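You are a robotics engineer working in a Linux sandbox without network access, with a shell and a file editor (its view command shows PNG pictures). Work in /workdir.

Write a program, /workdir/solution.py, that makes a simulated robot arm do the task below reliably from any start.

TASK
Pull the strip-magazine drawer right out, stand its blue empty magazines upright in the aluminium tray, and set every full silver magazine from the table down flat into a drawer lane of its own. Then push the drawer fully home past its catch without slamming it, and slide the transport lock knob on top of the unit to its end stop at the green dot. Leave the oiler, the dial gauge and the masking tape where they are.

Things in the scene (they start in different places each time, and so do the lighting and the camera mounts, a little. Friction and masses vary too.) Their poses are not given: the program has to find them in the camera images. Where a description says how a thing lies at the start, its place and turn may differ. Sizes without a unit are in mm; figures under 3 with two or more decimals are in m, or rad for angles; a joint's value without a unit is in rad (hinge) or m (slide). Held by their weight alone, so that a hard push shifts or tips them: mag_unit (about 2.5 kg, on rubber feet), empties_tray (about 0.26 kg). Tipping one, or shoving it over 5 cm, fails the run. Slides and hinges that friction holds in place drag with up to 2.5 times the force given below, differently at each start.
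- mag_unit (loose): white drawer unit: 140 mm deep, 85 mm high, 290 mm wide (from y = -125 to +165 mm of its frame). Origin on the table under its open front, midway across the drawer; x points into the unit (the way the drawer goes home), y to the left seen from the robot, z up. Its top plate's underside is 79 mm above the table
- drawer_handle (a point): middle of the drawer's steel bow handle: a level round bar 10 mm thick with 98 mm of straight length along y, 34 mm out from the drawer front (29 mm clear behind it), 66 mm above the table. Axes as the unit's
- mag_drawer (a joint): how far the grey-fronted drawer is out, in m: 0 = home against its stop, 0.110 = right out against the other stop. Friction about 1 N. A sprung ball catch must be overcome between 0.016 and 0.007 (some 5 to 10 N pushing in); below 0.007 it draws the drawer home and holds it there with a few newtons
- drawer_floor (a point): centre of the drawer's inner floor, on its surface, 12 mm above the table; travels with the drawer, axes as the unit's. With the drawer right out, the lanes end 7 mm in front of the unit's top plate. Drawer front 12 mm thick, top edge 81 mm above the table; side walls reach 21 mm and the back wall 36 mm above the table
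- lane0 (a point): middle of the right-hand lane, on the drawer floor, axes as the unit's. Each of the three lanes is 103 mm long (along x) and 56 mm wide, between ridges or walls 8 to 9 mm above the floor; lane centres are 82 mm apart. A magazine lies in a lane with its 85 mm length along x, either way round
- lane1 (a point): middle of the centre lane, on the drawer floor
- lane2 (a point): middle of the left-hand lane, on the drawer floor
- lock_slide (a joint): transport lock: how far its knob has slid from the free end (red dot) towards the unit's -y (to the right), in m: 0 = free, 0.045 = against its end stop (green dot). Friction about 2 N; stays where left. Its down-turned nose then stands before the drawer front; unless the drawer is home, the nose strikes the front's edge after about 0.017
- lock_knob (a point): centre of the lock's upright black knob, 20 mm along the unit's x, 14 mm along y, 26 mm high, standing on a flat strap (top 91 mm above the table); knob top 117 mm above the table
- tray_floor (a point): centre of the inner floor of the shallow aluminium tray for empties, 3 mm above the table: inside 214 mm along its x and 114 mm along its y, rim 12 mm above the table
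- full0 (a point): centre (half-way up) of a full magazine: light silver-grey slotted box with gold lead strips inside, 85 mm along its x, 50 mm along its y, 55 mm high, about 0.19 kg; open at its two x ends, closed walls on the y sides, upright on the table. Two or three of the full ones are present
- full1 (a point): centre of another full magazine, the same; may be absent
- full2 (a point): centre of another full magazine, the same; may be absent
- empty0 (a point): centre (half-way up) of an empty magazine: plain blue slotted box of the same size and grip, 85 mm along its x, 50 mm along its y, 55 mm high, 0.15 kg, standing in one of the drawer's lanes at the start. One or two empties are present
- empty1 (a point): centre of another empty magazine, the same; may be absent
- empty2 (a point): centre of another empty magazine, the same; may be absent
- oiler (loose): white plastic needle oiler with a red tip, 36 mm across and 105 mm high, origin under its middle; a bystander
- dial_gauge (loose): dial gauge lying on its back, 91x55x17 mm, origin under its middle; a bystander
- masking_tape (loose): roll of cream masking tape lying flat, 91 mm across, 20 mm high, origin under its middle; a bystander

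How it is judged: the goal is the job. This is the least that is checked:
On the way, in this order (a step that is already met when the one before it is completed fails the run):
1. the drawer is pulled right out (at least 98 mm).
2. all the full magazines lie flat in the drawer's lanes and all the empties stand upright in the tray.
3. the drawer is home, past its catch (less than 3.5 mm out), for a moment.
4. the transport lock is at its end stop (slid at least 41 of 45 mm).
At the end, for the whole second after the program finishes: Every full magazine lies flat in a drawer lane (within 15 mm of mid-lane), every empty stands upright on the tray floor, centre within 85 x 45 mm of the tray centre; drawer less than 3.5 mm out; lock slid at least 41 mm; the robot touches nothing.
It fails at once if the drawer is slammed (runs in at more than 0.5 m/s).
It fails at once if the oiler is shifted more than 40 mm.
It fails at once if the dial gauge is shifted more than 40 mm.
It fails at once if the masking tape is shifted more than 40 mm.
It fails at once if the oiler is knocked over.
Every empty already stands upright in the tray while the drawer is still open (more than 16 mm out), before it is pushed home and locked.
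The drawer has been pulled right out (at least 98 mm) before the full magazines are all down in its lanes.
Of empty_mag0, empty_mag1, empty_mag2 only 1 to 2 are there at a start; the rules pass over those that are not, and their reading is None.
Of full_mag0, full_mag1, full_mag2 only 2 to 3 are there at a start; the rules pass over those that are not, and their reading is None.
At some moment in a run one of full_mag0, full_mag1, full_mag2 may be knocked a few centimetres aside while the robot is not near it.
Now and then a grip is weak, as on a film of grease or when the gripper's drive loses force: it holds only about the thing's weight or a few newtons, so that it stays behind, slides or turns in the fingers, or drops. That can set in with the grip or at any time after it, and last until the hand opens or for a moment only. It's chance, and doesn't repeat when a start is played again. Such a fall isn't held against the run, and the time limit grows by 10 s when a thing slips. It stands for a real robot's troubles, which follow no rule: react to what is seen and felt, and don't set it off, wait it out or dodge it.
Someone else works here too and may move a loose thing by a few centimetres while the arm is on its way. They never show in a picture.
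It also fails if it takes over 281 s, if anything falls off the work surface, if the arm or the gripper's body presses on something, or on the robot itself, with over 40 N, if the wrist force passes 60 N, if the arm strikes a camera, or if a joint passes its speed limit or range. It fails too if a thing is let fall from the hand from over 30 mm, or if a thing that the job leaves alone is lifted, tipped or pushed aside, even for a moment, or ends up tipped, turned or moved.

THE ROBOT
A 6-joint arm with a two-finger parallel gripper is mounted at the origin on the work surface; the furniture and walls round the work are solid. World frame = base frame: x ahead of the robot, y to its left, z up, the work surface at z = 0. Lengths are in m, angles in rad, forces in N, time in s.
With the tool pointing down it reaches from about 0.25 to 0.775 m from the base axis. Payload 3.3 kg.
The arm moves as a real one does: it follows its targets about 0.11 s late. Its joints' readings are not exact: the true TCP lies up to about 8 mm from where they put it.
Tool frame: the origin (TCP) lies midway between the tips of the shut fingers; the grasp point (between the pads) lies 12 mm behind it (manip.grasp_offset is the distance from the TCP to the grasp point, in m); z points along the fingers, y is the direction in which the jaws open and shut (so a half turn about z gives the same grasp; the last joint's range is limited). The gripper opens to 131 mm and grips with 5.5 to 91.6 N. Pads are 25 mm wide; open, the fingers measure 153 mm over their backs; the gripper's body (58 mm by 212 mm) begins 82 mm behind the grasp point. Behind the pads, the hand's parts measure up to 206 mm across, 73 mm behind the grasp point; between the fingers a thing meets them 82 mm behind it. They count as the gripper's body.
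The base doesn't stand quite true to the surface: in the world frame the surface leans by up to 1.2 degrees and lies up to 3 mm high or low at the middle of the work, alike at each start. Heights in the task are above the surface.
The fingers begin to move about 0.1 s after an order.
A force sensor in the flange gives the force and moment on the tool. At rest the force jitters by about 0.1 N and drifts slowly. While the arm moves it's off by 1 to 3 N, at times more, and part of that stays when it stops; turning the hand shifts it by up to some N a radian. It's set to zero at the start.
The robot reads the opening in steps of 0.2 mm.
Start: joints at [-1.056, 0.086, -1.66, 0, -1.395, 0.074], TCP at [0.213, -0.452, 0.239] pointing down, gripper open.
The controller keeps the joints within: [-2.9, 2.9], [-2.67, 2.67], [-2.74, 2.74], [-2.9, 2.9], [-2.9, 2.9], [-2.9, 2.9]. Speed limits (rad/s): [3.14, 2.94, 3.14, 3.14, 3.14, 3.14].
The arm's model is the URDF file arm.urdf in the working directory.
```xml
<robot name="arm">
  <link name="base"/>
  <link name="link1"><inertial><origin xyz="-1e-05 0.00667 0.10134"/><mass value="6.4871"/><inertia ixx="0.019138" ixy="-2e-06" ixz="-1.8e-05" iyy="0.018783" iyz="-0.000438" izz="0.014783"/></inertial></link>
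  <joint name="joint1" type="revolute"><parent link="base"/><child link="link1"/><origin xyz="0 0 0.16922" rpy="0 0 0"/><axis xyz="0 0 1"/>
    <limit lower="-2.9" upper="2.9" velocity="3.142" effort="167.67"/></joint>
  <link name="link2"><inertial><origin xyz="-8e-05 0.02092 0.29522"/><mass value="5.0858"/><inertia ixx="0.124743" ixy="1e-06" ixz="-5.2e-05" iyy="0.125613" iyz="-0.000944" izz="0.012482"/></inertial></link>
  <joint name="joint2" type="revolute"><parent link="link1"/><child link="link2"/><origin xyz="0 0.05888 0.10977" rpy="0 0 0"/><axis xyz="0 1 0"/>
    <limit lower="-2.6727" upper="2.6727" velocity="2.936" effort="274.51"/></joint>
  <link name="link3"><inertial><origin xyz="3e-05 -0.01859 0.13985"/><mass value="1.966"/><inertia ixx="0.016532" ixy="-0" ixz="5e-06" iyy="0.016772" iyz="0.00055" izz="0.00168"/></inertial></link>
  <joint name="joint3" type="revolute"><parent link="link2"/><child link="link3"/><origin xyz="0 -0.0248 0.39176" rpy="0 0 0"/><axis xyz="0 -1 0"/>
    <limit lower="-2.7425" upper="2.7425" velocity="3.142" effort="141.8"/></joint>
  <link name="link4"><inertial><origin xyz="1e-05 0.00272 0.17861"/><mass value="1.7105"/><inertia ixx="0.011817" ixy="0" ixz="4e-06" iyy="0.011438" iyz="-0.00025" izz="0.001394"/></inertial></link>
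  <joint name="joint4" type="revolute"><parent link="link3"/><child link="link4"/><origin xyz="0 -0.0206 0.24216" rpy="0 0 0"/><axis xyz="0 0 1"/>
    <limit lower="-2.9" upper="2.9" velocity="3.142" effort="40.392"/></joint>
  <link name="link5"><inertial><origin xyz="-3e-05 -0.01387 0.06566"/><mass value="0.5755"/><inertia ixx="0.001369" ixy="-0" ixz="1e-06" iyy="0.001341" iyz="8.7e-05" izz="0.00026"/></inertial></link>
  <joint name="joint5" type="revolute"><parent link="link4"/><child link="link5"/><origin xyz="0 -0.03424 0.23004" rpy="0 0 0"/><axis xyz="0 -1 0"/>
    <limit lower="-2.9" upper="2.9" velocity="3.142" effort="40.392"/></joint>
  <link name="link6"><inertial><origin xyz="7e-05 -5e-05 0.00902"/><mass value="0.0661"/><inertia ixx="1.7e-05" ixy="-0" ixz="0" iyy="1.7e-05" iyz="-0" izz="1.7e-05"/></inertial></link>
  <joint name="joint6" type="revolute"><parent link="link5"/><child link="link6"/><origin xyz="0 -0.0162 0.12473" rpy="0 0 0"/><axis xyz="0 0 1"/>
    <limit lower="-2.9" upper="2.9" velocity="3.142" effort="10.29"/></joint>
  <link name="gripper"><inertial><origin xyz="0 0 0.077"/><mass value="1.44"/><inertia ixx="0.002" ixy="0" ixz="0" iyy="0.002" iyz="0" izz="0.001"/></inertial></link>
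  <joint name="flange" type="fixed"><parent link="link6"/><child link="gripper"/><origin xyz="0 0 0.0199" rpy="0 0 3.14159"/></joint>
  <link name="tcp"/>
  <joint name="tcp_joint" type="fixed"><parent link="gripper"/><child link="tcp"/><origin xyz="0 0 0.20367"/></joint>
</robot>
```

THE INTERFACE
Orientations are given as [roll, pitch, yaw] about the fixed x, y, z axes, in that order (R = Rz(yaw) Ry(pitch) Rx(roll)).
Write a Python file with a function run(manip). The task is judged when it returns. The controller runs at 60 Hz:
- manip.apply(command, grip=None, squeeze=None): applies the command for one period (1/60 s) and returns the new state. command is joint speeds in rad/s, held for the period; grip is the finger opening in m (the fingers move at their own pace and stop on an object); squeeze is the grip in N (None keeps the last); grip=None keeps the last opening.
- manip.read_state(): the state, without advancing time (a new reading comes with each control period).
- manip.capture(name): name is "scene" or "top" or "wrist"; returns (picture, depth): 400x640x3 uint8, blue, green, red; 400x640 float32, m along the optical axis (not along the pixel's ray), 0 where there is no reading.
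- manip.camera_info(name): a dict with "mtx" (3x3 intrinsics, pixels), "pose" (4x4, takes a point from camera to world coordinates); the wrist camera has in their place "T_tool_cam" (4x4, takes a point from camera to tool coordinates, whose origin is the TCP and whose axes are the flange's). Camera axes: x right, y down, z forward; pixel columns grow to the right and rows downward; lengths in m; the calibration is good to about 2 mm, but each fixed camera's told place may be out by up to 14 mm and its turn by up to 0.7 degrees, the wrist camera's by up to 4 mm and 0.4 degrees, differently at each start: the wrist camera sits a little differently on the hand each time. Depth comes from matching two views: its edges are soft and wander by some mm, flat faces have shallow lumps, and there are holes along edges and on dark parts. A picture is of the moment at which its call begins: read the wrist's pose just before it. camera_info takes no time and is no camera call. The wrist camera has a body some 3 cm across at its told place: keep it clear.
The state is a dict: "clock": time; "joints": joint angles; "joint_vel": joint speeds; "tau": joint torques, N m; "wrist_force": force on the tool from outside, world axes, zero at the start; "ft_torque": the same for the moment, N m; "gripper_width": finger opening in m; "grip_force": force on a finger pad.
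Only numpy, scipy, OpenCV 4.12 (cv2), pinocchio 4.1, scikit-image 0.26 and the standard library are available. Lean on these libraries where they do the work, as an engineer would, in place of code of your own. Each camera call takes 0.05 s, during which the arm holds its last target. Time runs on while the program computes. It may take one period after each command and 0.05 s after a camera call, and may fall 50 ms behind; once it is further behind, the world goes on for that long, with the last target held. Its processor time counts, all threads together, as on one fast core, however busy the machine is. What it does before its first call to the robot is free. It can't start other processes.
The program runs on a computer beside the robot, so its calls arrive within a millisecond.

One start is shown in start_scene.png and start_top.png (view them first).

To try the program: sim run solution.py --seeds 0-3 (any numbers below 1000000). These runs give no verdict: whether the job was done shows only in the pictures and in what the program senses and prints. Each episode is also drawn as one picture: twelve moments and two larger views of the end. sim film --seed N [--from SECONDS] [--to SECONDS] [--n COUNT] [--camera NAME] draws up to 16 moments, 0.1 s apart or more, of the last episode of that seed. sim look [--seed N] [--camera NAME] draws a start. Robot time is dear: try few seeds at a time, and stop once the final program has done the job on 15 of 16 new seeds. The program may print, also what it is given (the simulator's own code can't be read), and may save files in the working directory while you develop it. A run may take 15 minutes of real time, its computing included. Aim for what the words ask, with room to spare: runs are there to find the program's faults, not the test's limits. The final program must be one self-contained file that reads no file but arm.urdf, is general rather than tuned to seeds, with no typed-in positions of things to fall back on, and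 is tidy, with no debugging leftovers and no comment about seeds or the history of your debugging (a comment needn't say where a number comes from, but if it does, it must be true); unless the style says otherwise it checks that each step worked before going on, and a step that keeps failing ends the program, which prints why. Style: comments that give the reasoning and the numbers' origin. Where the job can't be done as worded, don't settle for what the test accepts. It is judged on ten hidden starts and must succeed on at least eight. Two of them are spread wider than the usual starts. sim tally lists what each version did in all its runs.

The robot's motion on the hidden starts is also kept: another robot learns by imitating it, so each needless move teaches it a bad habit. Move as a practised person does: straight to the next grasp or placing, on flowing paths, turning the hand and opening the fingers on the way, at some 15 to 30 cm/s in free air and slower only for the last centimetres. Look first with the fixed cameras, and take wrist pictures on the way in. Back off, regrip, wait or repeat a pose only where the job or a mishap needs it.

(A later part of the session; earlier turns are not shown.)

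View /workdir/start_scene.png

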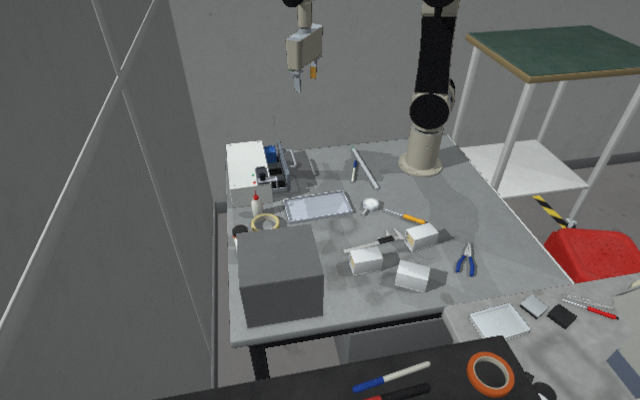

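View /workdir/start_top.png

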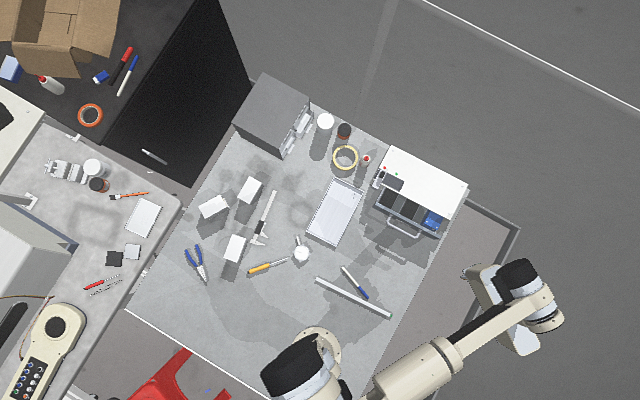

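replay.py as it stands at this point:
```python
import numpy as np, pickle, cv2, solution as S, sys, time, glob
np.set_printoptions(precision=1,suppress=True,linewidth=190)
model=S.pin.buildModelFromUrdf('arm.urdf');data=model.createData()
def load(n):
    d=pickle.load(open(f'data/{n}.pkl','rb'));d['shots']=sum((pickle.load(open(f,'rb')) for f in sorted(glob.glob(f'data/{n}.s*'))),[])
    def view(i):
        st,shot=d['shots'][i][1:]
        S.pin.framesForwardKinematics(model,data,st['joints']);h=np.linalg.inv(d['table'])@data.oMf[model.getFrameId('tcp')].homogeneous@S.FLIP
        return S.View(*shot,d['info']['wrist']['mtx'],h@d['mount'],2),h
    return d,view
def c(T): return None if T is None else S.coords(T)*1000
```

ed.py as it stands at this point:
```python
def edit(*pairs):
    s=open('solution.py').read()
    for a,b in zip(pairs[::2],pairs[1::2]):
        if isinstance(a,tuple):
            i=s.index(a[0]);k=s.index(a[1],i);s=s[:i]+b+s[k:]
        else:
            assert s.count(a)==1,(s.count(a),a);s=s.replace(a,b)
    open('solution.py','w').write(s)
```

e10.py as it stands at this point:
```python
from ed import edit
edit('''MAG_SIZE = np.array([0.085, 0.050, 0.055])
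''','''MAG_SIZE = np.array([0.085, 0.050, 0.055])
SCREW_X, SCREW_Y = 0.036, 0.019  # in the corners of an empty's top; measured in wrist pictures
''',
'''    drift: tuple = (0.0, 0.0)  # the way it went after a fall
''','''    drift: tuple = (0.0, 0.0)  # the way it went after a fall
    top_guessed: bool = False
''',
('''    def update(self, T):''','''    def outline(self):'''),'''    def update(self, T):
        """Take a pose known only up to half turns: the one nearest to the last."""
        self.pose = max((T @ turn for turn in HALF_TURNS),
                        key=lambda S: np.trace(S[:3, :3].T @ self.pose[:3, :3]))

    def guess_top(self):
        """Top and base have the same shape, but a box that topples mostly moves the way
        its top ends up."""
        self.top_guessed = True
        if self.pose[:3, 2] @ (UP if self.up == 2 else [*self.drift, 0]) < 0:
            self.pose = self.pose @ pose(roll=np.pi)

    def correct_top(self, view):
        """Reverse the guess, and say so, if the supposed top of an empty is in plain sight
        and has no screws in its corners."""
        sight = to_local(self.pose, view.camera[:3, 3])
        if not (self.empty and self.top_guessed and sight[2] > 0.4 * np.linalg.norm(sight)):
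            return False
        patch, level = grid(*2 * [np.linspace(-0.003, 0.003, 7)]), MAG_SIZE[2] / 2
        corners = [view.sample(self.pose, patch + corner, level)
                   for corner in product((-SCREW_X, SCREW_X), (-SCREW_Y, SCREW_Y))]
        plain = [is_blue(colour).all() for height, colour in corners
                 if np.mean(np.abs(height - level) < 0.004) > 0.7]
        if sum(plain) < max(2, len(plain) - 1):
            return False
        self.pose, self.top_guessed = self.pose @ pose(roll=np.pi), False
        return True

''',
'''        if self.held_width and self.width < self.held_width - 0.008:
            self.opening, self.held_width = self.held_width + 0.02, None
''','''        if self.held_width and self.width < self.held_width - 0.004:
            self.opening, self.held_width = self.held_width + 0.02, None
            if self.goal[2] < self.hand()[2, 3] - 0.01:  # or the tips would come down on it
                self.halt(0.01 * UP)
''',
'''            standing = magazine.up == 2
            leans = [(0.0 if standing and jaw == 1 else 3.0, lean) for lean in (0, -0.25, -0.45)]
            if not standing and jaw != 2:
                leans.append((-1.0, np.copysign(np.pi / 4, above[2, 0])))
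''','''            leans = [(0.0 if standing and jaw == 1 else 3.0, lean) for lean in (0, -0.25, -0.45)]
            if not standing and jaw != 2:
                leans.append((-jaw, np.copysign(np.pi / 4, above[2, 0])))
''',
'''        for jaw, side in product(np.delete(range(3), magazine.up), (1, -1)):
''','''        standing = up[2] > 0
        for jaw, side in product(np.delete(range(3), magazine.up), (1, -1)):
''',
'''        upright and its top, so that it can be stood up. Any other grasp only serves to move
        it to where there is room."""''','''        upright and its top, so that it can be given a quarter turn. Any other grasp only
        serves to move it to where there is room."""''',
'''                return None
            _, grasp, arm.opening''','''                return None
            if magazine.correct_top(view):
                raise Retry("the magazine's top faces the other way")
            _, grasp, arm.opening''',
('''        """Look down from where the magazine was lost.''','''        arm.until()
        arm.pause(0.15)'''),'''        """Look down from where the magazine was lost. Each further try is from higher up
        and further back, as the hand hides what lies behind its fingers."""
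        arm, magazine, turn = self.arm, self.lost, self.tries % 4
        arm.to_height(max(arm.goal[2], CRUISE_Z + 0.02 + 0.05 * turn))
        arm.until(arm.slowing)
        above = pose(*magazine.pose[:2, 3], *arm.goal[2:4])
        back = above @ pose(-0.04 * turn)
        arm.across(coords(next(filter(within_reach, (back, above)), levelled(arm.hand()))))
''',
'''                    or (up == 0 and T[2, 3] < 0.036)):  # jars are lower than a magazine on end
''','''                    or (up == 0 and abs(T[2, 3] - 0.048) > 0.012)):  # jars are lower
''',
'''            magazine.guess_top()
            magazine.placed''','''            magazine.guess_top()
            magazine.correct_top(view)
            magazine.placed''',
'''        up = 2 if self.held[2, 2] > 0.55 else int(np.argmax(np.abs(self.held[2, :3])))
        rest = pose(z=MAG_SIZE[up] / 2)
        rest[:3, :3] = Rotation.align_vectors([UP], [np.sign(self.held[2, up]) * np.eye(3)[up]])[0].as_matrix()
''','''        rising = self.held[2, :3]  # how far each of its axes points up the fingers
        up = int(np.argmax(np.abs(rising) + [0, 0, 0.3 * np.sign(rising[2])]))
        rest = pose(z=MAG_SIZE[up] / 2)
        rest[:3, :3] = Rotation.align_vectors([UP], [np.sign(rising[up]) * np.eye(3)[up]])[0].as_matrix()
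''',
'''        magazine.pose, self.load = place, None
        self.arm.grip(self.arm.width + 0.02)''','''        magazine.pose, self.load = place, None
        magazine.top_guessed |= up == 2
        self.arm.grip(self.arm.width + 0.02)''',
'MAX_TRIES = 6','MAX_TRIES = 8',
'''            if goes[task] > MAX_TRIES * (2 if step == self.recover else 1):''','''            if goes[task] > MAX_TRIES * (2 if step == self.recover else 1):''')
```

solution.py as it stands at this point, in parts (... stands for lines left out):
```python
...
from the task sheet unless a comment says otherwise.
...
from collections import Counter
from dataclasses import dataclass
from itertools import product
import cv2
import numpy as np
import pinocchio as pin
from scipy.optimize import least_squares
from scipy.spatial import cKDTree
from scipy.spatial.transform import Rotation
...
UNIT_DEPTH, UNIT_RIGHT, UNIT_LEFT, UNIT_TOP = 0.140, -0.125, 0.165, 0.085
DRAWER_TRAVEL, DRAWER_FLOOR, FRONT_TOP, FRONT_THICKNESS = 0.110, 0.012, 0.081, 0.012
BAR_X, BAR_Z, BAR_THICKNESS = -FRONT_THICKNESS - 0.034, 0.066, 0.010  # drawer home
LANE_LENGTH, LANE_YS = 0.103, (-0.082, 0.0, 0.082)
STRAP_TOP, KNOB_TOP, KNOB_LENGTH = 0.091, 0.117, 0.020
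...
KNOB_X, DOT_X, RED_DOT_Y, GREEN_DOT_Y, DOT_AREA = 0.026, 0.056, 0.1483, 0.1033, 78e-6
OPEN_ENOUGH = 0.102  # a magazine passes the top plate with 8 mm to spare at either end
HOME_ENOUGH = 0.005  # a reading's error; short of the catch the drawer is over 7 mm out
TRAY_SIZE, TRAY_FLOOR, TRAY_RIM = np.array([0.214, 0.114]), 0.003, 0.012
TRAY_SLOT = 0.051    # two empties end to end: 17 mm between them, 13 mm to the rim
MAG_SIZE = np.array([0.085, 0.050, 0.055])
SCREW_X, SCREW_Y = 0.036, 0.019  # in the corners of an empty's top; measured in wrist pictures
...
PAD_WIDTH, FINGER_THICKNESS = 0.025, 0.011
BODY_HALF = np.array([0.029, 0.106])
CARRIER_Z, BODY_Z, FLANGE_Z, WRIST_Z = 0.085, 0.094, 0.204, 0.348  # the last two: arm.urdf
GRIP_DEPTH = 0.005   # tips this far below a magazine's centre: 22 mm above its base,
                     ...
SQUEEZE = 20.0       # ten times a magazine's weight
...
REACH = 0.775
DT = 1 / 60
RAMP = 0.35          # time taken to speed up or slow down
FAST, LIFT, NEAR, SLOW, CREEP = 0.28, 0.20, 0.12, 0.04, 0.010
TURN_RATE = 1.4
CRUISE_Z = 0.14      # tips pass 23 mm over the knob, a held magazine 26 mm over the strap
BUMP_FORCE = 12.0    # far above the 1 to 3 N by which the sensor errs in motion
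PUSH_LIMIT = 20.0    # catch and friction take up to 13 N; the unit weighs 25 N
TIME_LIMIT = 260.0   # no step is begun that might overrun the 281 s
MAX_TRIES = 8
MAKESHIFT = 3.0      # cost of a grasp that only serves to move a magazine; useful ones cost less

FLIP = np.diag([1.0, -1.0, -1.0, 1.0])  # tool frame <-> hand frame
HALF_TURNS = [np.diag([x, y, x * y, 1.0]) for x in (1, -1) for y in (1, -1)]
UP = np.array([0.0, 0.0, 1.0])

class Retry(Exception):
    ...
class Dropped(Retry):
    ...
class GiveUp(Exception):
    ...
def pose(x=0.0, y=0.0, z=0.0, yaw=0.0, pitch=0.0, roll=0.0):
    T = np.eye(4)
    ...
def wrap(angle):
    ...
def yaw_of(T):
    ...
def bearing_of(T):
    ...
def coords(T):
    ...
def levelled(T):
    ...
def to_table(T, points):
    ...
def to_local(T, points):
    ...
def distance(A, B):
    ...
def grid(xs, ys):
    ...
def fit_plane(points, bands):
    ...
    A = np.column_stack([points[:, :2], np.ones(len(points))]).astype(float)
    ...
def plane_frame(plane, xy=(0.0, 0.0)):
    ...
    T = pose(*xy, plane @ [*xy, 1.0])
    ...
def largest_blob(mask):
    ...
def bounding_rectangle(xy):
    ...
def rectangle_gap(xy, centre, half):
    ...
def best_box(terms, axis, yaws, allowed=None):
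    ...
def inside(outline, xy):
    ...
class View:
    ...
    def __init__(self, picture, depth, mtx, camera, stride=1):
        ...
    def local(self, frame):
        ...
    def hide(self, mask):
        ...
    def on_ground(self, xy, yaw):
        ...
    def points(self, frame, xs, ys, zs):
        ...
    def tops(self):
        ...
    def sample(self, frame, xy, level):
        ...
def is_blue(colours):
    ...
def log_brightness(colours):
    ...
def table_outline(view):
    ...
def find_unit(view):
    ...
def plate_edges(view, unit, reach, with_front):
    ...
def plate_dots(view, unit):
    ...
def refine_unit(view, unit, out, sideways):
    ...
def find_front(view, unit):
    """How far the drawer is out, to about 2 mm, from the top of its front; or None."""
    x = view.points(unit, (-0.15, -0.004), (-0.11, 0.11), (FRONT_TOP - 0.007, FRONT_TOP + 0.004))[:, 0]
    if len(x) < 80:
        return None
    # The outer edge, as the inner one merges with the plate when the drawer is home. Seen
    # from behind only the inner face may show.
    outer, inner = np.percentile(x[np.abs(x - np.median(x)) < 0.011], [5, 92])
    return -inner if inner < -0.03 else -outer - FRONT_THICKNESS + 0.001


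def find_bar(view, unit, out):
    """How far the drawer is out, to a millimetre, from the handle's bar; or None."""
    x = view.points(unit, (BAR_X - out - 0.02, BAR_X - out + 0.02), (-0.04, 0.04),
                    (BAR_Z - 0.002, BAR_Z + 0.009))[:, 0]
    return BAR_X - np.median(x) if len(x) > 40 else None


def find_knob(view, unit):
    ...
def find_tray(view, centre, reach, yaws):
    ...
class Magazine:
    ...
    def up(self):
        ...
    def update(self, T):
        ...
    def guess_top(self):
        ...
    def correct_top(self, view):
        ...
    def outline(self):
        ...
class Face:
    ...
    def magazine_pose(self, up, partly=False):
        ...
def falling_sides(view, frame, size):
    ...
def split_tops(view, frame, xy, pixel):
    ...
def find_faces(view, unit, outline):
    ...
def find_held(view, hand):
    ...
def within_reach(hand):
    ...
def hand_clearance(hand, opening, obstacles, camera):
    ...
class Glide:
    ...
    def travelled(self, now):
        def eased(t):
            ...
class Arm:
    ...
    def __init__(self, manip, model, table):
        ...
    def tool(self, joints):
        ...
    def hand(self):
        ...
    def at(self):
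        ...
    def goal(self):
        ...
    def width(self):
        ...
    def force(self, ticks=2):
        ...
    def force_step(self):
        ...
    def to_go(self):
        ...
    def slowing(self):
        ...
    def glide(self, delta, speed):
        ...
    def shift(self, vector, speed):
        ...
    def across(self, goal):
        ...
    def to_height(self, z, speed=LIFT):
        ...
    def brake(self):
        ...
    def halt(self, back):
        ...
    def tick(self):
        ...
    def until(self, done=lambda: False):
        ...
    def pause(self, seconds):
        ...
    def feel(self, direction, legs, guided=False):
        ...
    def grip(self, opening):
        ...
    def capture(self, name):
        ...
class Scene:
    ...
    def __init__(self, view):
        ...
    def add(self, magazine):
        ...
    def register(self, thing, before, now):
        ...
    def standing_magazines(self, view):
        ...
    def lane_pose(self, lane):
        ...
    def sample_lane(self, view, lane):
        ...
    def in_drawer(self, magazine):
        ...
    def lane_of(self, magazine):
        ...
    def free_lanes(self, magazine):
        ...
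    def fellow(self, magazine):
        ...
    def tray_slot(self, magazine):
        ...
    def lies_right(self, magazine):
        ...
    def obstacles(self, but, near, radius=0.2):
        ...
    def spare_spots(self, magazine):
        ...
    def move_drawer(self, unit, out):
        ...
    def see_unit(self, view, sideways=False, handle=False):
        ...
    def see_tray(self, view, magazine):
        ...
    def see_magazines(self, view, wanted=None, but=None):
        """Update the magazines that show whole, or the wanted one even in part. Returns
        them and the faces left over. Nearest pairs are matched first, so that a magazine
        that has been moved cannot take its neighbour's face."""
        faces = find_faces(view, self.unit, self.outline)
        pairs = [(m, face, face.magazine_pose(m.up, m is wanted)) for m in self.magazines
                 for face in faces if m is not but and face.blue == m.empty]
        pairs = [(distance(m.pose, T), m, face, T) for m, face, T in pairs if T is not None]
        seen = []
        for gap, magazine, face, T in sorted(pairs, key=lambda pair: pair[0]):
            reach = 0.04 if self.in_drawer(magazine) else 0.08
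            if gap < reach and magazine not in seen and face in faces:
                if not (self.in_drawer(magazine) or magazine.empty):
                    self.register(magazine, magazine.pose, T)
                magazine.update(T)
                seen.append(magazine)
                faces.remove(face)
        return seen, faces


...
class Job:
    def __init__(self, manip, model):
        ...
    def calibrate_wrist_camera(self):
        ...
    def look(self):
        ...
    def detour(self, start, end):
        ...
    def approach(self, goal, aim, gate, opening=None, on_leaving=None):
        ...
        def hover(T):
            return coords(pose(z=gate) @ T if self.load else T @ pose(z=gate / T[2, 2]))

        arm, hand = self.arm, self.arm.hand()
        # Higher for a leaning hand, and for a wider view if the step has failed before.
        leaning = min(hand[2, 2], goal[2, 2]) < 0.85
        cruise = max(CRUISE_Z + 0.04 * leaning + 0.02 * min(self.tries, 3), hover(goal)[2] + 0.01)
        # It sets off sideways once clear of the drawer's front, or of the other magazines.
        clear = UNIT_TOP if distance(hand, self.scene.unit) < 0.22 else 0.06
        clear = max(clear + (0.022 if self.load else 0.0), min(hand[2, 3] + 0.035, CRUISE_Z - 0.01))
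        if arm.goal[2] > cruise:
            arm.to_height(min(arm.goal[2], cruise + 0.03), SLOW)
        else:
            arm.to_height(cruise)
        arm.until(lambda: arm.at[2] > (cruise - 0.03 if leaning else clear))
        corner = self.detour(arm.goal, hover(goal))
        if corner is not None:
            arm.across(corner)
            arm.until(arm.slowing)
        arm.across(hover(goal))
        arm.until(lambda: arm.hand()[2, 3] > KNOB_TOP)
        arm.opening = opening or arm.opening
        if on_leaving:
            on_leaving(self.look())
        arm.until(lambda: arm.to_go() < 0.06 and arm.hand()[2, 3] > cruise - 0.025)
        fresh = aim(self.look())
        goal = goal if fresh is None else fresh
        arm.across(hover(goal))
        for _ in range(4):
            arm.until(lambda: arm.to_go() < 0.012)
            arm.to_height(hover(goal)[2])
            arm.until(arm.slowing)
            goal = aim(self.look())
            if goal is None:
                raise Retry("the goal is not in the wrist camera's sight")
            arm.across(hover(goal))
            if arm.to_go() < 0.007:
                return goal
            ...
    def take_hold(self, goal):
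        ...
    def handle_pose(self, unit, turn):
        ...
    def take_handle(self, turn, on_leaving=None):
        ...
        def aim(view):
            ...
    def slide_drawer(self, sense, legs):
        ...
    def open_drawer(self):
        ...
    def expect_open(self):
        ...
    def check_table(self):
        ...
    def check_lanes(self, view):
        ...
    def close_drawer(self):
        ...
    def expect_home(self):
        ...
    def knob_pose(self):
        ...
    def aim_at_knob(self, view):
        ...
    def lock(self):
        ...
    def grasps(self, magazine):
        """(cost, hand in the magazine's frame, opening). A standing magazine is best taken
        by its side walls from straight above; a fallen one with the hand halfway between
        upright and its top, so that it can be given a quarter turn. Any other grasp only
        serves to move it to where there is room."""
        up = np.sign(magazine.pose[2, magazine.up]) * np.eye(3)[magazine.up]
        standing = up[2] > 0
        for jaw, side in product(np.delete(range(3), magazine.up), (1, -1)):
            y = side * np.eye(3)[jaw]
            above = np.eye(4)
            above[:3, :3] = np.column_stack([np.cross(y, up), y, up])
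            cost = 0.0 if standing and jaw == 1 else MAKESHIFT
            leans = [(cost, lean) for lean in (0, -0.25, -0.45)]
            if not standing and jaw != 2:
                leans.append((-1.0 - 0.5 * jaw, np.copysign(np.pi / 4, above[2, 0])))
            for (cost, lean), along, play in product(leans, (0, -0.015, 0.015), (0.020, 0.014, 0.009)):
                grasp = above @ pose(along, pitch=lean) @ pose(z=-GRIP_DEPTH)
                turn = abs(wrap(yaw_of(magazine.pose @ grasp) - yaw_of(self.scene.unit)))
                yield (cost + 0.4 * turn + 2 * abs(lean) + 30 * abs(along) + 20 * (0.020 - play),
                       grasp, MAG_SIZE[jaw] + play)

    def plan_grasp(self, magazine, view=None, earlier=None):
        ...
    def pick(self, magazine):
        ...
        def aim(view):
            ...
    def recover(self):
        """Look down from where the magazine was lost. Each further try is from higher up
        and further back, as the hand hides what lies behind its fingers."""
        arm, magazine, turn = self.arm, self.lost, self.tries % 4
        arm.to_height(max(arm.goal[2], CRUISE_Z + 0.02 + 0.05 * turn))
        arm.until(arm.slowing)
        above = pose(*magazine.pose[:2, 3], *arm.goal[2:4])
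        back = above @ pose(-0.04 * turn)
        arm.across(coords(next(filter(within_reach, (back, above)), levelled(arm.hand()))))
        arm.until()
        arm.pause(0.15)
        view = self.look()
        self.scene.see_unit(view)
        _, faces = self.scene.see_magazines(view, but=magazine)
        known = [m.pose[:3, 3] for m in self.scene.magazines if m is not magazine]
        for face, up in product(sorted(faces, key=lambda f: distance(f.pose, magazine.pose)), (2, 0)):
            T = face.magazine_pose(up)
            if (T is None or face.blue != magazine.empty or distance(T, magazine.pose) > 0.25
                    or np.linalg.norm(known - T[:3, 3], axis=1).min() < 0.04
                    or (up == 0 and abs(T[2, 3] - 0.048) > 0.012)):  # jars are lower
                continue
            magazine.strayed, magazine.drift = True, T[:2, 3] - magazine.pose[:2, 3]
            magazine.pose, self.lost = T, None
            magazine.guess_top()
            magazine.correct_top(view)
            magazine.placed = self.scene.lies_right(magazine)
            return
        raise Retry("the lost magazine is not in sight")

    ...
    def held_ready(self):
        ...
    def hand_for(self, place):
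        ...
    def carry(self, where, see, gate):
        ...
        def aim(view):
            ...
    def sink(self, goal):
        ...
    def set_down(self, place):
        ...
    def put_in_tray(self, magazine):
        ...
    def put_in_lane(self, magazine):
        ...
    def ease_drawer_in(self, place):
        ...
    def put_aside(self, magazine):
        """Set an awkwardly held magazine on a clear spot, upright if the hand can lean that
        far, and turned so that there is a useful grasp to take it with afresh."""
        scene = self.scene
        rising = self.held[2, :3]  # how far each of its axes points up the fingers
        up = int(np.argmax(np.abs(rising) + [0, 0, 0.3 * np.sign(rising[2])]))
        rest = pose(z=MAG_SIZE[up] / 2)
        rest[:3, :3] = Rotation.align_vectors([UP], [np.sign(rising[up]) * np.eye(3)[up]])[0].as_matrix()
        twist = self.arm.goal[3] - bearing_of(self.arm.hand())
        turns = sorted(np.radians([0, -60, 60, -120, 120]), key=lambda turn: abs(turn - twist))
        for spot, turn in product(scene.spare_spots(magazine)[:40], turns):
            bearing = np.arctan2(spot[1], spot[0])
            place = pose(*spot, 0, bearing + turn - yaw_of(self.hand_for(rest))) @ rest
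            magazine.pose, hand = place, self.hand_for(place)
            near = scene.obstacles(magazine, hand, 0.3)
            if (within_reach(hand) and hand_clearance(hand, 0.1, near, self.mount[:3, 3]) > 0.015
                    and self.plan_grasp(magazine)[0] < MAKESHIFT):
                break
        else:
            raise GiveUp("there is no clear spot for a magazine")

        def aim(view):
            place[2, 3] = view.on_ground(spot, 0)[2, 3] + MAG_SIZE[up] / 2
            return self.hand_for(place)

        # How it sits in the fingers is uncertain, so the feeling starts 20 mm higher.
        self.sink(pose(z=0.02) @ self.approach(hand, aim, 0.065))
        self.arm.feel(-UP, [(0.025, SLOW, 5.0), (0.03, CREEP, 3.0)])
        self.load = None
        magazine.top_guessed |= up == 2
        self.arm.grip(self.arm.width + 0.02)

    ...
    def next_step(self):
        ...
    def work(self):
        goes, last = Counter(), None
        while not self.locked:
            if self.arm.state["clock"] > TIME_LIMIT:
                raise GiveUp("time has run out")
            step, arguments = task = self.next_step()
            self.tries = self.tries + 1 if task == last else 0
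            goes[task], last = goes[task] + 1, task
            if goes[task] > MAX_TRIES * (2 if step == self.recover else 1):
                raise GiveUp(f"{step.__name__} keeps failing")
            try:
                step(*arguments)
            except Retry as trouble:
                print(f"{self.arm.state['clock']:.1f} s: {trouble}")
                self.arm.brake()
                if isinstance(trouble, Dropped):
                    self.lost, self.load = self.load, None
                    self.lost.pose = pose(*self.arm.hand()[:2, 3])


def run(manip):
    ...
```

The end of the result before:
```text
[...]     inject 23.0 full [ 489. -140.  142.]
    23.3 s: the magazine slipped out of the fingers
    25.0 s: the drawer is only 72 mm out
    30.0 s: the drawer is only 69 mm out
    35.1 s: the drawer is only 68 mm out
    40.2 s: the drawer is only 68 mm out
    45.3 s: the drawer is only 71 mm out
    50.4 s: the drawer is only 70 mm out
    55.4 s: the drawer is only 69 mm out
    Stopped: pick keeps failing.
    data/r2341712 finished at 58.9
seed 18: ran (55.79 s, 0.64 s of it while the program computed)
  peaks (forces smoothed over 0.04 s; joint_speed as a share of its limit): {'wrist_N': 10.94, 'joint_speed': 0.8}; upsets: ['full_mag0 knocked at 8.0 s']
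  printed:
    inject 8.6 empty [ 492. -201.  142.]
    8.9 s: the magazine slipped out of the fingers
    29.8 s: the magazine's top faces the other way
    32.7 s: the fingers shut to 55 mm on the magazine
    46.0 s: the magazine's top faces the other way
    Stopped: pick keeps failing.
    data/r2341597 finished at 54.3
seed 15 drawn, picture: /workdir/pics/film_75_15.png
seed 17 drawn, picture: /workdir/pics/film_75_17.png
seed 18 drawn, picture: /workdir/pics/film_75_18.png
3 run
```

```bash
cd /workdir && echo 17; cut -c1-200 data/r2341712.txt | grep -v plan | awk -F- '$1>22.9 && $1<31';  echo 18; cut -c1-200 data/r2341597.txt | grep -E '====|!!!!|grip|feel|see_mag|look' | tail -n +10; echo 15;  cut -c1-200 data/r2342905.txt | grep -E '====|!!!!|grip|feel|see_mag' | awk -F- '$1>29 && $1<72'
```

View /workdir/pics/film_75_17.png

```text
17
 22.99- 23.09 look (19, [484.8, -153.2, 142.2, -566.2, 1.5], [0.9, 0.0, 5.0, 0.0, 3.1, 0.0])
 23.09- 23.09 see_unit (True, [475.4, -325.2, 5.5, -519.8, 0.0], 109.4)
 23.96- 24.01 look (20, [467.0, -217.7, 161.5, -528.0, -3.1], '')
 24.01- 24.01 see_unit (True, [475.0, -325.0, 5.5, -520.3, 0.0], 109.4)
 24.01- 24.01 see_magazines []
 23.34- 24.01 recover =======
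 24.36- 24.46 look (21, [464.4, -223.4, 161.4, -350.9, 22.8], '')
 24.46- 24.46 see_unit (True, [475.4, -324.6, 5.5, -521.3, 0.0], 109.4)
 24.46- 24.46 see_magazines [(0, [453.8, -245.0, 47.5, 121.6, 98.5, -135.1])]
 24.98- 25.07 look (22, [459.8, -238.9, 138.9, 120.9, 92.1], '')
 25.07- 25.07 see_unit (True, [474.8, -324.6, 5.3, -521.1, 0.0], 72.0)
 24.01- 25.07 pick !!!! the drawer is only 72 mm out
 26.07- 26.18 look (23, [408.1, -254.9, 143.9, 687.1, 40.6], '')
 26.18- 26.18 see_unit (True, [472.8, -322.5, 5.9, -528.3, 0.0], 105.5)
 26.66- 26.76 look (24, [344.5, -247.2, 133.4, 1044.3, 0.9], '')
 26.76- 26.76 see_unit (True, [472.2, -322.2, 6.3, -526.8, 0.0], 106.3)
 27.46- 27.74 grip 9.4
 27.74- 28.19 feel (True, [340.2, -245.2, 60.4, 1044.0])
 28.19- 28.44 grip 27.7
 25.07- 28.44 open_drawer =======
 29.48- 29.57 look (25, [415.4, -242.3, 142.5, 430.0, 58.9], '')
 29.57- 29.57 see_unit (True, [474.8, -321.8, 5.6, -521.9, 0.0], 107.0)
 29.57- 29.57 see_magazines [(0, [453.6, -243.5, 47.2, 128.3, 100.3, -134.5])]
 29.94- 30.04 look (26, [458.8, -239.4, 129.1, 124.5, 93.6], '')
 30.04- 30.04 see_unit (True, [474.9, -324.3, 5.3, -523.5, 0.0], 68.8)
 28.44- 30.04 pick !!!! the drawer is only 69 mm out
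 30.04- 33.52 open_drawer =======
18
  6.50-  6.50 see_magazines [(1, [461.9, -268.6, 44.5, -536.4, -0.4, -3.0]), (1, [504.6, -198.7, 44.2, -593.2, -0.6, -0.9])]
  7.25-  7.53 grip 49.9
  4.47-  7.53 pick =======
  7.53-  8.90 put_in_tray !!!! the magazine slipped out of the fingers
  9.87-  9.92 look (7, [522.2, -122.5, 160.8, -458.7, 0.4], '')
  9.92-  9.92 see_magazines [(1, [506.2, -200.4, 43.5, -575.0, -0.1, -2.5])]
  8.90-  9.92 recover =======
 11.07- 11.17 look (8, [528.8, -73.3, 180.9, 695.0, 557.3], '')
 11.17- 11.17 see_magazines [(1, [506.1, -197.5, 41.9, -556.4, 4.5, -1.1]), (1, [511.0, -91.7, 25.9, 2730.3, -3.9, -3139.2])]
 11.87- 11.97 look (9, [530.0, -50.2, 119.0, 1160.4, 786.3], '')
 11.97- 11.97 see_magazines [(1, [509.2, -92.7, 24.5, 2745.8, -7.7, 3119.0]), (1, [503.0, -195.1, 41.3, -538.0, 6.8, -13.1])]
 12.08- 12.18 look (10, [529.4, -50.0, 80.1, 1170.5, 783.1], '')
 12.18- 12.18 see_magazines [(1, [516.8, -73.4, 26.4, 2776.4, -20.7, 3011.0])]
 12.48- 12.58 look (11, [530.2, -41.3, 71.4, 1216.8, 666.1], '')
 12.58- 12.58 see_magazines [(1, [514.2, -78.9, 25.7, 2775.6, -10.7, 3044.6])]
 12.70- 12.80 look (12, [531.1, -41.1, 73.5, 1214.7, 655.7], '')
 12.80- 12.80 see_magazines [(1, [515.0, -77.0, 26.0, 2749.5, -13.5, 3049.4])]
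 13.82- 14.10 grip 84.7
  9.92- 14.10 pick =======
 16.14- 16.24 look (13, [361.9, 18.1, 183.7, 1190.3, -480.0], [0.0, 0.0, 5.0, 1570.8, -0.0, 2356.2])
 16.76- 16.86 look (14, [323.3, 42.5, 140.8, 1194.8, -783.3], [0.0, 0.0, 5.0, 1570.8, -0.0, 2356.2])
 17.06- 17.73 feel (True, [322.1, 43.1, 46.8, 1174.2])
 17.73- 17.98 grip 102.5
 14.10- 17.98 put_aside =======
 20.73- 20.82 look (15, [318.9, 64.6, 190.5, -1126.2, -711.9], '')
 20.82- 20.82 see_magazines [(1, [506.7, -194.8, 40.6, -519.1, 112.4, 79.4]), (1, [316.5, 41.8, 32.6, 2762.7, -1.2, 1577.1])]
 21.56- 21.66 look (16, [333.9, 83.5, 124.6, -1950.4, -789.4], '')
 21.66- 21.66 see_magazines [(1, [320.0, 43.9, 33.0, 2756.4, -6.1, 1575.1]), (1, [505.3, -186.3, 40.8, -490.6, 105.8, 129.0])]
 22.69- 22.98 grip 84.0
 17.98- 22.98 pick =======
 24.64- 24.74 look (17, [317.9, 41.8, 180.7, -1951.6, 124.0], [-0.0, -0.0, 5.0, -1570.8, 0.0, 785.4])
 25.43- 25.52 look (18, [321.0, 42.1, 141.0, -1957.6, 781.3], [-0.0, -0.0, 5.0, -1570.8, 0.0, 785.4])
 25.73- 27.66 feel (True, [321.3, 43.4, 27.9, -1969.5])
 27.66- 27.91 grip 101.8
 22.98- 27.91 put_aside =======
 29.71- 29.81 look (19, [318.8, 39.8, 179.6, -987.7, 294.9], '')
 29.81- 29.81 see_magazines [(1, [323.1, 45.3, 26.7, 2748.4, -1.3, -1.5])]
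 27.91- 29.81 pick !!!! the magazine's top faces the other way
 30.23- 30.32 look (20, [338.7, 35.1, 204.3, -512.5, 374.4], '')
 30.32- 30.32 see_magazines [(1, [323.6, 46.5, 26.5, 2767.7, -2.7, 3140.2]), (0, [421.2, 394.7, 31.7, 2223.6, 10.4, -2.7])]
 31.09- 31.19 look (21, [367.7, 30.5, 122.2, -369.3, 782.9], '')
 31.19- 31.19 see_magazines [(1, [326.0, 45.2, 26.0, 2751.5, -1.9, 3138.4])]
 32.24- 32.51 grip 54.9
 32.51- 32.73 grip 67.5
 29.81- 32.73 pick !!!! the fingers shut to 55 mm on the magazine
 35.16- 35.26 look (22, [334.6, 75.4, 221.5, -1566.2, -378.3], '')
 35.26- 35.26 see_magazines [(1, [319.8, 48.4, 28.5, 2750.6, -4.9, 1571.2]), (1, [503.0, -195.2, 41.1, -457.0, 3.1, -6.4])]
 36.19- 36.29 look (23, [337.1, 90.2, 122.3, -1958.4, -780.3], '')
 36.29- 36.29 see_magazines [(1, [321.6, 49.7, 28.0, 2769.2, -7.7, 1572.9]), (1, [509.1, -190.2, 40.1, -518.7, 78.8, 125.0])]
 37.31- 37.59 grip 84.0
 32.73- 37.59 pick =======
 41.19- 41.29 look (24, [354.6, -87.4, 180.3, 1357.6, 595.4], [-0.0, -0.0, 5.0, -1570.8, 0.0, 785.4])
 41.91- 42.01 look (25, [362.3, -102.8, 137.8, 1813.2, 784.0], [-0.0, -0.0, 5.0, -1570.8, 0.0, 785.4])
 42.21- 43.89 feel (True, [361.3, -103.3, 30.0, 1823.0])
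 43.89- 44.14 grip 101.8
 37.59- 44.14 put_aside =======
 45.94- 46.04 look (26, [357.4, -101.2, 178.7, 836.7, 297.3], '')
 46.04- 46.04 see_magazines [(1, [363.7, -97.9, 31.8, 255.3, 3.1, 1.6]), (1, [504.0, -196.3, 42.3, -545.5, 3.1, -4.0])]
 44.14- 46.04 pick !!!! the magazine's top faces the other way
 46.98- 47.08 look (27, [354.6, -69.7, 200.9, 1366.4, 556.8], '')
 47.08- 47.08 see_magazines [(1, [362.3, -96.8, 30.8, 274.7, 5.0, -3135.5]), (1, [501.4, -195.0, 40.8, -538.9, 5.0, -0.9])]
 47.86- 47.96 look (28, [351.6, -51.1, 124.0, 1845.3, 777.5], '')
 47.96- 47.96 see_magazines [(1, [359.4, -98.2, 30.2, 270.2, 9.3, -3136.1])]
 48.98- 49.26 grip 84.2
 46.04- 49.26 pick =======
 51.39- 51.49 look (29, [333.1, -54.7, 180.1, 1174.5, -368.1], [0.0, -0.0, 5.0, -1570.8, 0.0, -2356.2])
 52.09- 52.19 look (30, [322.3, -37.8, 137.7, 937.0, -781.9], [0.0, -0.0, 5.0, -1570.8, 0.0, -2356.2])
 52.39- 54.09 feel (True, [322.1, -37.1, 28.6, 923.5])
 54.09- 54.34 grip 102.0
 49.26- 54.34 put_aside =======
15
 29.03- 30.12 put_in_tray !!!! the magazine slipped out of the fingers
 31.13- 31.13 see_magazines [(0, [472.5, -238.6, 45.4, -559.3, 1.8, 0.4]), (1, [588.7, -8.3, 37.9, -61.3, 3.6, 4.9])]
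 30.12- 31.13 recover =======
 32.77- 32.77 see_magazines [(1, [588.8, -7.4, 36.1, -41.8, 5.4, -1.9]), (1, [597.8, -89.0, 44.9, 83.9, 8.9, -3106.8]), (0, [469.4, -238.9, 46.7, -567.5, 5.5, -15.7])]
 33.47- 33.47 see_magazines [(1, [587.4, -6.7, 35.4, -40.4, 8.9, 8.1]), (1, [594.3, -78.9, 45.6, 68.5, 14.3, -3083.3])]
 33.70- 33.70 see_magazines [(1, [587.7, -6.4, 35.4, -46.4, 9.9, 17.6]), (1, [596.7, -76.8, 45.6, 86.9, 14.3, -3072.7])]
 34.70- 34.98 grip 84.7
 31.13- 34.98 pick =======
 37.73- 38.45 feel (True, [541.3, 163.4, 45.3, 1336.9])
 38.45- 38.70 grip 102.5
 34.98- 38.70 put_aside =======
 41.55- 41.55 see_magazines [(1, [587.9, -5.7, 33.9, -42.7, 9.5, 12.0]), (1, [556.0, 181.3, 30.8, -1749.4, -148.9, -1601.8]), (0, [455.5, -208.6, 46.6, -570.5, 76.4, 142.9])]
 43.62- 43.62 see_magazines [(1, [591.5, -7.0, 35.4, -52.7, 9.0, 11.4]), (1, [540.9, 168.9, 35.2, -247.8, 27.3, -1719.9])]
 45.66- 45.66 see_magazines [(1, [592.2, -4.2, 32.3, -55.9, 7.4, 18.7]), (1, [542.4, 172.2, 32.7, -231.9, 30.3, -1716.6])]
 46.81- 47.09 grip 84.0
 38.70- 47.09 pick =======
 51.24- 52.27 feel (True, [539.3, 156.8, 37.6, 1335.3])
 52.27- 52.52 grip 101.8
 47.09- 52.52 put_aside =======
 54.39- 54.39 see_magazines [(1, [540.6, 160.7, 38.3, 2926.0, -4.5, -0.5]), (1, [591.3, -6.7, 35.7, -64.2, 7.1, 13.5]), (0, [483.5, 337.9, 34.0, 2432.0, -3.8, 2.0])]
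 55.23- 55.23 see_magazines [(1, [591.4, -8.1, 35.8, -75.7, 6.1, 7.7]), (1, [540.3, 159.3, 38.3, 2938.7, -4.9, 0.0])]
 55.98- 56.26 grip 49.9
 52.52- 56.26 pick =======
 57.31- 57.31 see_magazines [(1, [590.3, -7.6, 36.2, -69.1, 6.1, 5.8])]
 57.74- 57.74 see_magazines [(1, [589.5, -8.2, 36.6, -74.3, 4.8, 4.4])]
 58.01- 59.12 feel (True, [490.2, 28.8, 32.5, -476.2])
 59.12- 59.34 grip 63.2
 56.26- 59.34 put_in_tray =======
 60.88- 60.88 see_magazines []
 61.39- 61.39 see_magazines [(0, [484.4, 338.0, 32.2, 2422.6, -4.4, 0.5])]
 62.16- 62.44 grip 50.4
 59.34- 62.44 pick =======
 62.44- 65.04 put_in_lane !!!! the magazine slipped out of the fingers
 66.08- 66.08 see_magazines [(1, [588.0, -7.9, 38.7, -67.6, 3.5, 0.2]), (0, [472.2, -239.0, 46.0, -565.9, 3.0, 2.6])]
 65.04- 66.08 recover !!!! the lost magazine is not in sight
 67.03- 67.03 see_magazines [(1, [587.8, -6.8, 38.4, -57.3, 1.4, 1.6]), (1, [487.2, 31.1, 38.6, -468.8, 1.0, -0.5]), (0, [471.9, -237.9, 45.6, -536.6, -27.3, 1.9])]
 66.08- 67.03 recover !!!! the lost magazine is not in sight
 67.97- 67.97 see_magazines [(1, [588.0, -5.6, 38.0, -49.7, 0.5, 2.4]), (1, [488.0, 32.0, 38.3, -472.6, 2.7, 0.9]), (0, [472.8, -237.0, 45.3, -564.5, -12.6, 2.4])]
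 67.03- 67.97 recover =======
 68.08- 68.08 see_magazines [(1, [487.9, 32.1, 38.2, -466.9, 1.3, 2.4]), (1, [587.9, -5.7, 38.0, -59.1, -0.8, 2.1]), (0, [473.2, -236.4, 45.3, -541.5, -4.8, 3.2]), (0, [334.6, -105.4, 34.9, 2557.1, -2
 70.33- 70.33 see_magazines [(0, [334.1, -106.3, 34.3, 2553.3, -2.6, -5.6])]
 71.08- 71.36 grip 49.9
 67.97- 71.36 pick =======
 71.36- 75.28 put_in_lane =======
```

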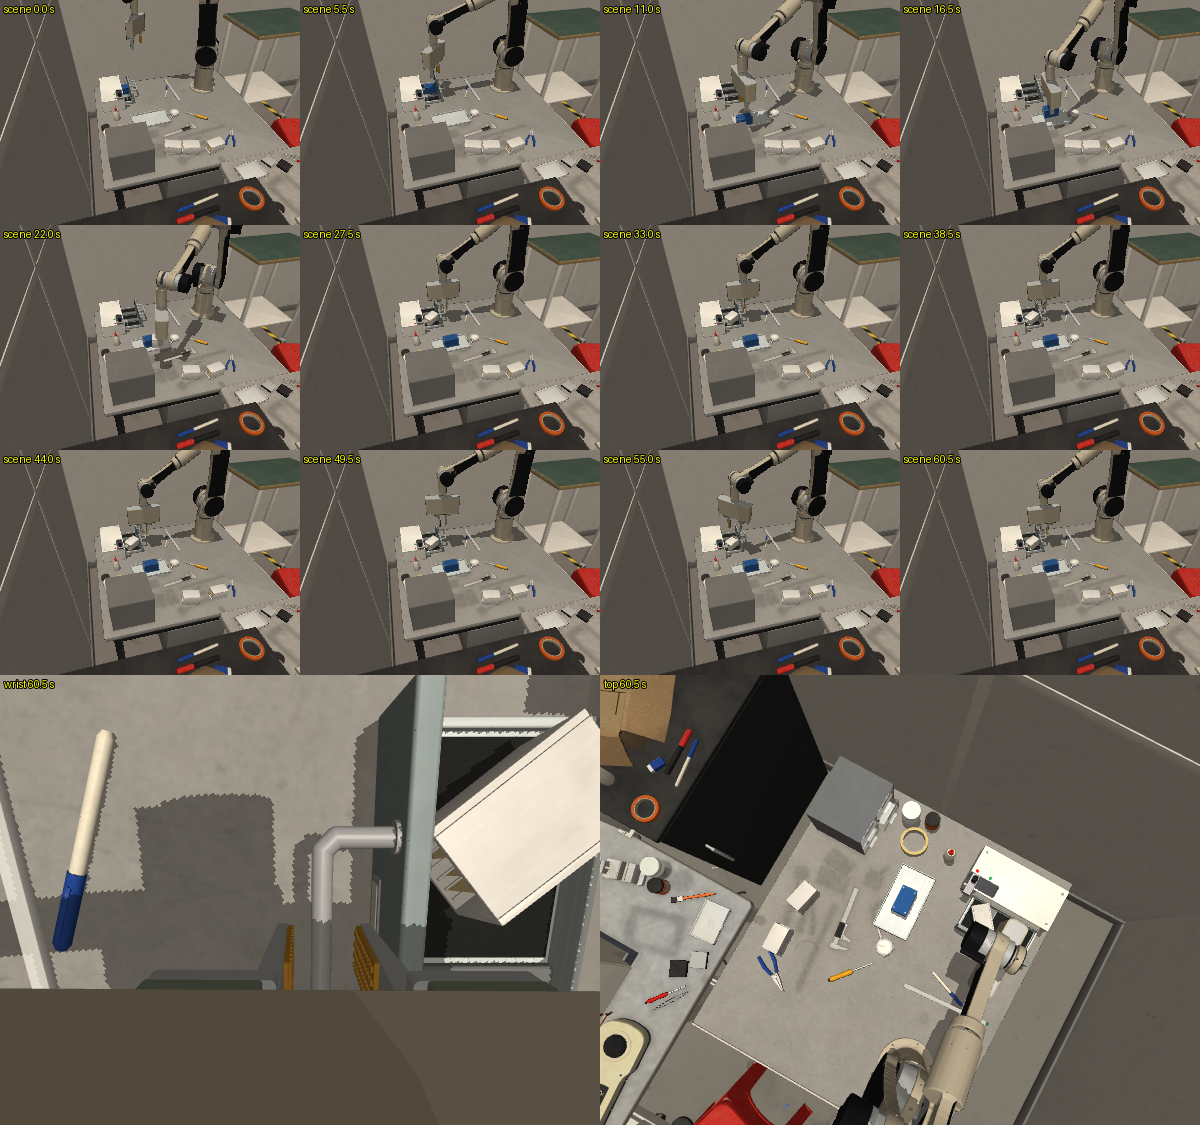

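```bash
cd /workdir && cat > t9.py <<'E'
from replay import *
import re
for n in sys.argv[1:]:
    d,view=load(n);print(n);out=[]
    outline=np.array([[[0,-1]],[[1,-1]],[[1,1]],[[0,1]]],np.float32)
    unit=S.pose(2,2)
    for i in range(3,len(d['shots'])):
        if d['shots'][i][0]!='wrist': continue
        v,h=view(i)
        if h[2,2]<.95 or h[2,3]<.14: continue
        x,y,z=cv2.split(v.local(h));v.hide((np.abs(x)<.045)&(np.abs(y)<.11)&(z>-.003))
        for f in S.find_faces(v,unit,outline):
            if f.falls.all() and f.magazine_pose(2) is not None:
                print(i,int(f.blue),np.round(f.pose[:3,3]*1000),np.round(f.size*1000,1),round((f.pose[2,3]-v.plane@[*f.pose[:2,3],1])*1000,1))
E
python3 t9.py r2341597 r2341712
```

```text
r2341597
5 1 [ 461. -268.   72.] [82.9 48.2] 67.0
7 1 [ 506. -200.   71.] [80. 49.] 66.5
7 1 [510. -95.  55.] [84.3 52.7] 50.3
19 1 [323.  45.  54.] [84.4 54.3] 50.7
26 1 [ 504. -196.   70.] [83.1 48.6] 67.0
26 1 [364. -98.  59.] [83.  49.2] 55.9
r2341712
7 0 [ 537. -264.   91.] [85. 50.] 86.2
9 1 [560.  -1.  64.] [83.3 47.7] 58.6
10 1 [559.  -1.  64.] [82.5 48.2] 58.7
12 1 [559.  -3.  64.] [82.7 48. ] 58.3
13 1 [558.  -2.  64.] [84.1 48. ] 58.4
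17 1 [510.  -1.  64.] [83.3 49.6] 57.3
19 0 [ 559. -230.   93.] [85. 50.] 86.7
19 0 [ 500. -332.   91.] [85. 50.] 84.3
20 0 [ 456. -241.   75.] [84. 54.] 68.9
21 0 [ 456. -241.   75.] [85.2 53.9] 69.0
23 0 [ 456. -240.   75.] [83.2 53.7] 68.3
25 0 [ 456. -240.   74.] [83.1 53.4] 69.4
27 0 [ 456. -240.   75.] [83.7 53. ] 68.1
29 0 [ 455. -239.   74.] [82.8 53.7] 69.4
31 0 [ 455. -240.   75.] [83.2 53.4] 68.4
33 0 [ 454. -239.   74.] [83.1 53.4] 69.6
35 0 [ 454. -239.   75.] [83.4 53.6] 68.5
37 0 [ 453. -238.   74.] [82.7 53.8] 69.3
39 0 [ 453. -239.   75.] [83.4 53.4] 68.4
41 0 [ 453. -238.   74.] [82.4 53.9] 69.3
43 0 [ 453. -238.   75.] [83.4 53.9] 68.3
45 0 [ 452. -238.   74.] [83.  53.6] 69.2
47 0 [ 452. -238.   75.] [83.  53.8] 68.3
```

```bash
cd /workdir && cat > e12.py <<'E'
from ed import edit
edit(('''    x = view.points(unit, (-0.15, -0.004)''','''def find_bar'''),'''    x, y, _ = view.points(unit, (-0.15, -0.004), (-0.11, 0.11),
                          (FRONT_TOP - 0.007, FRONT_TOP + 0.004)).T
    if len(x) < 80:
        return None
    strip = np.abs(x - np.median(x)) < 0.011
    if not strip.any():
        return None
    # The outer edge, as the inner one merges with the plate when the drawer is home. Seen
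    # from behind only the inner face may show.
    outer, inner = np.percentile(x[strip], [5, 92])
    if inner > -0.03:
        return -outer - FRONT_THICKNESS + 0.001
    # A magazine fallen across the ridges is as high, but at most 99 mm wide.
    return -inner if np.ptp(y[strip]) > 0.105 else None


''',
'''                if not (self.in_drawer(magazine) or magazine.empty):
                    self.register(magazine, magazine.pose, T)
                magazine.update(T)
''','''                if not (self.in_drawer(magazine) or magazine.empty):
                    self.register(magazine, magazine.pose, T)
                if magazine is wanted or not magazine.placed:
                    magazine.update(T)
''',
'''            if arm.to_go() < 0.007:
                return goal''','''            if arm.to_go() < 0.015:
                return goal''',
'''            if not standing and jaw != 2:
''','''            if not standing and jaw != 2:
''',
'''        for face, up in product(sorted(faces, key=lambda f: distance(f.pose, magazine.pose)), (2, 0)):
            T = face.magazine_pose(up)
''','''        faces.sort(key=lambda face: distance(face.pose, magazine.pose))
        for face, on_end in product(faces, (False, True)):
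            # Worn by soft edges, a 50 mm top reads 48 to 50 mm and a 55 mm side 53 to 54.
            T = face.magazine_pose(0 if on_end else 1 if face.size[1] > 0.0513 else 2)
''','or (up == 0 and abs(T[2, 3] - 0.048) > 0.012)):','or (on_end and abs(T[2, 3] - 0.048) > 0.012)):',
'''        magazine.top_guessed |= up == 2
''','''        magazine.top_guessed = magazine.strayed
''','MAX_TRIES * (2 if step == self.recover else 1)','MAX_TRIES * (2 if step in (self.pick, self.recover) else 1)','MAX_TRIES = 8','MAX_TRIES = 6')
E
python3 e12.py; rm -f data/r*; python3 mkdev.py hook2.py; sim run dev.py --seeds 17-20 | cut -c1-200
```

```text
seed 17: ran (56.43 s, 1.02 s of it while the program computed)
  peaks (forces smoothed over 0.04 s; joint_speed as a share of its limit): {'wrist_N': 30.47, 'joint_speed': 0.8}; upsets: ['full_mag1 knocked at 41.4 s']
  printed:
    inject 9.2 empty [509.  -5. 142.]
    9.5 s: the magazine slipped out of the fingers
    inject 20.2 full [ 489. -140.  142.]
    20.5 s: the magazine slipped out of the fingers
    inject 51.6 full [ 469. -210.  143.]
    52.0 s: the magazine slipped out of the fingers
    52.8 s: there is no room for the hand round a magazine
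    53.0 s: there is no room for the hand round a magazine
    53.2 s: there is no room for the hand round a magazine
    53.6 s: there is no room for the hand round a magazine
    53.8 s: there is no room for the hand round a magazine
    54.0 s: there is no room for the hand round a magazine
    54.2 s: there is no room for the hand round a magazine
    54.4 s: there is no room for the hand round a magazine
    54.6 s: there is no room for the hand round a magazine
    54.8 s: there is no room for the hand round a magazine
    55.0 s: there is no room for the hand round a magazine
    Stopped: pick keeps failing.
    data/r2344777 finished at 55.0
seed 18: ran (79.98 s, 0.12 s of it while the program computed)
  peaks (forces smoothed over 0.04 s; joint_speed as a share of its limit): {'wrist_N': 22.22, 'joint_speed': 0.73}; upsets: ['full_mag0 knocked at 8.0 s', 'full_mag0 was moved 35 mm at 27.9 s']
  printed:
    inject 8.6 empty [ 491. -201.  142.]
    8.9 s: the magazine slipped out of the fingers
    inject 31.7 full [515. -33. 142.]
    32.0 s: the magazine slipped out of the fingers
    inject 50.1 empty [463.  23. 137.]
    50.5 s: the magazine slipped out of the fingers
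    inject 61.5 full [471.  46. 142.]
    61.8 s: the magazine slipped out of the fingers
    Done: magazines exchanged, drawer home and locked.
    data/r2345717 finished at 78.5
seed 19: ran (69.69 s, 0.36 s of it while the program computed)
  peaks (forces smoothed over 0.04 s; joint_speed as a share of its limit): {'wrist_N': 16.3, 'joint_speed': 0.8}; upsets: ['full_mag2 knocked at 16.5 s']
  printed:
    inject 8.9 empty [468. -22. 141.]
    9.2 s: the magazine slipped out of the fingers
    46.7 s: the magazine slipped out of the fingers
    inject 59.5 full [ 430. -102.  142.]
    59.8 s: the magazine slipped out of the fingers
    60.7 s: the lost magazine is not in sight
    61.7 s: the lost magazine is not in sight
    62.6 s: the lost magazine is not in sight
    63.6 s: the lost magazine is not in sight
    64.6 s: the lost magazine is not in sight
    65.2 s: the lost magazine is not in sight
    65.9 s: the lost magazine is not in sight
    66.5 s: the lost magazine is not in sight
    67.5 s: the lost magazine is not in sight
    68.2 s: the lost magazine is not in sight
    Stopped: recover keeps failing.
    data/r2345460 finished at 68.2
seed 20: ran (133.19 s, 0.36 s of it while the program computed)
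  peaks (forces smoothed over 0.04 s; joint_speed as a share of its limit): {'wrist_N': 17.06, 'joint_speed': 0.8}; upsets: ['full_mag0 was moved 26 mm at 26.3 s']
  printed:
    inject 8.8 empty [526. -78. 142.]
    9.1 s: the magazine slipped out of the fingers
    inject 29.5 full [509. -35. 142.]
    29.8 s: the magazine slipped out of the fingers
    inject 58.2 empty [ 374. -365.   67.]
    58.5 s: the magazine slipped out of the fingers
    inject 69.2 full [576. 324. 125.]
    69.5 s: the magazine slipped out of the fingers
    70.4 s: the lost magazine is not in sight
    inject 102.7 full [429. 218. 142.]
    103.0 s: the magazine slipped out of the fingers
    Done: magazines exchanged, drawer home and locked.
    data/r2346610 finished at 131.6
seed 17 drawn, picture: /workdir/pics/film_79_17.png
seed 18 drawn, picture: /workdir/pics/film_79_18.png
seed 19 drawn, picture: /workdir/pics/film_79_19.png
seed 20 drawn, picture: /workdir/pics/film_79_20.png
4 run
```

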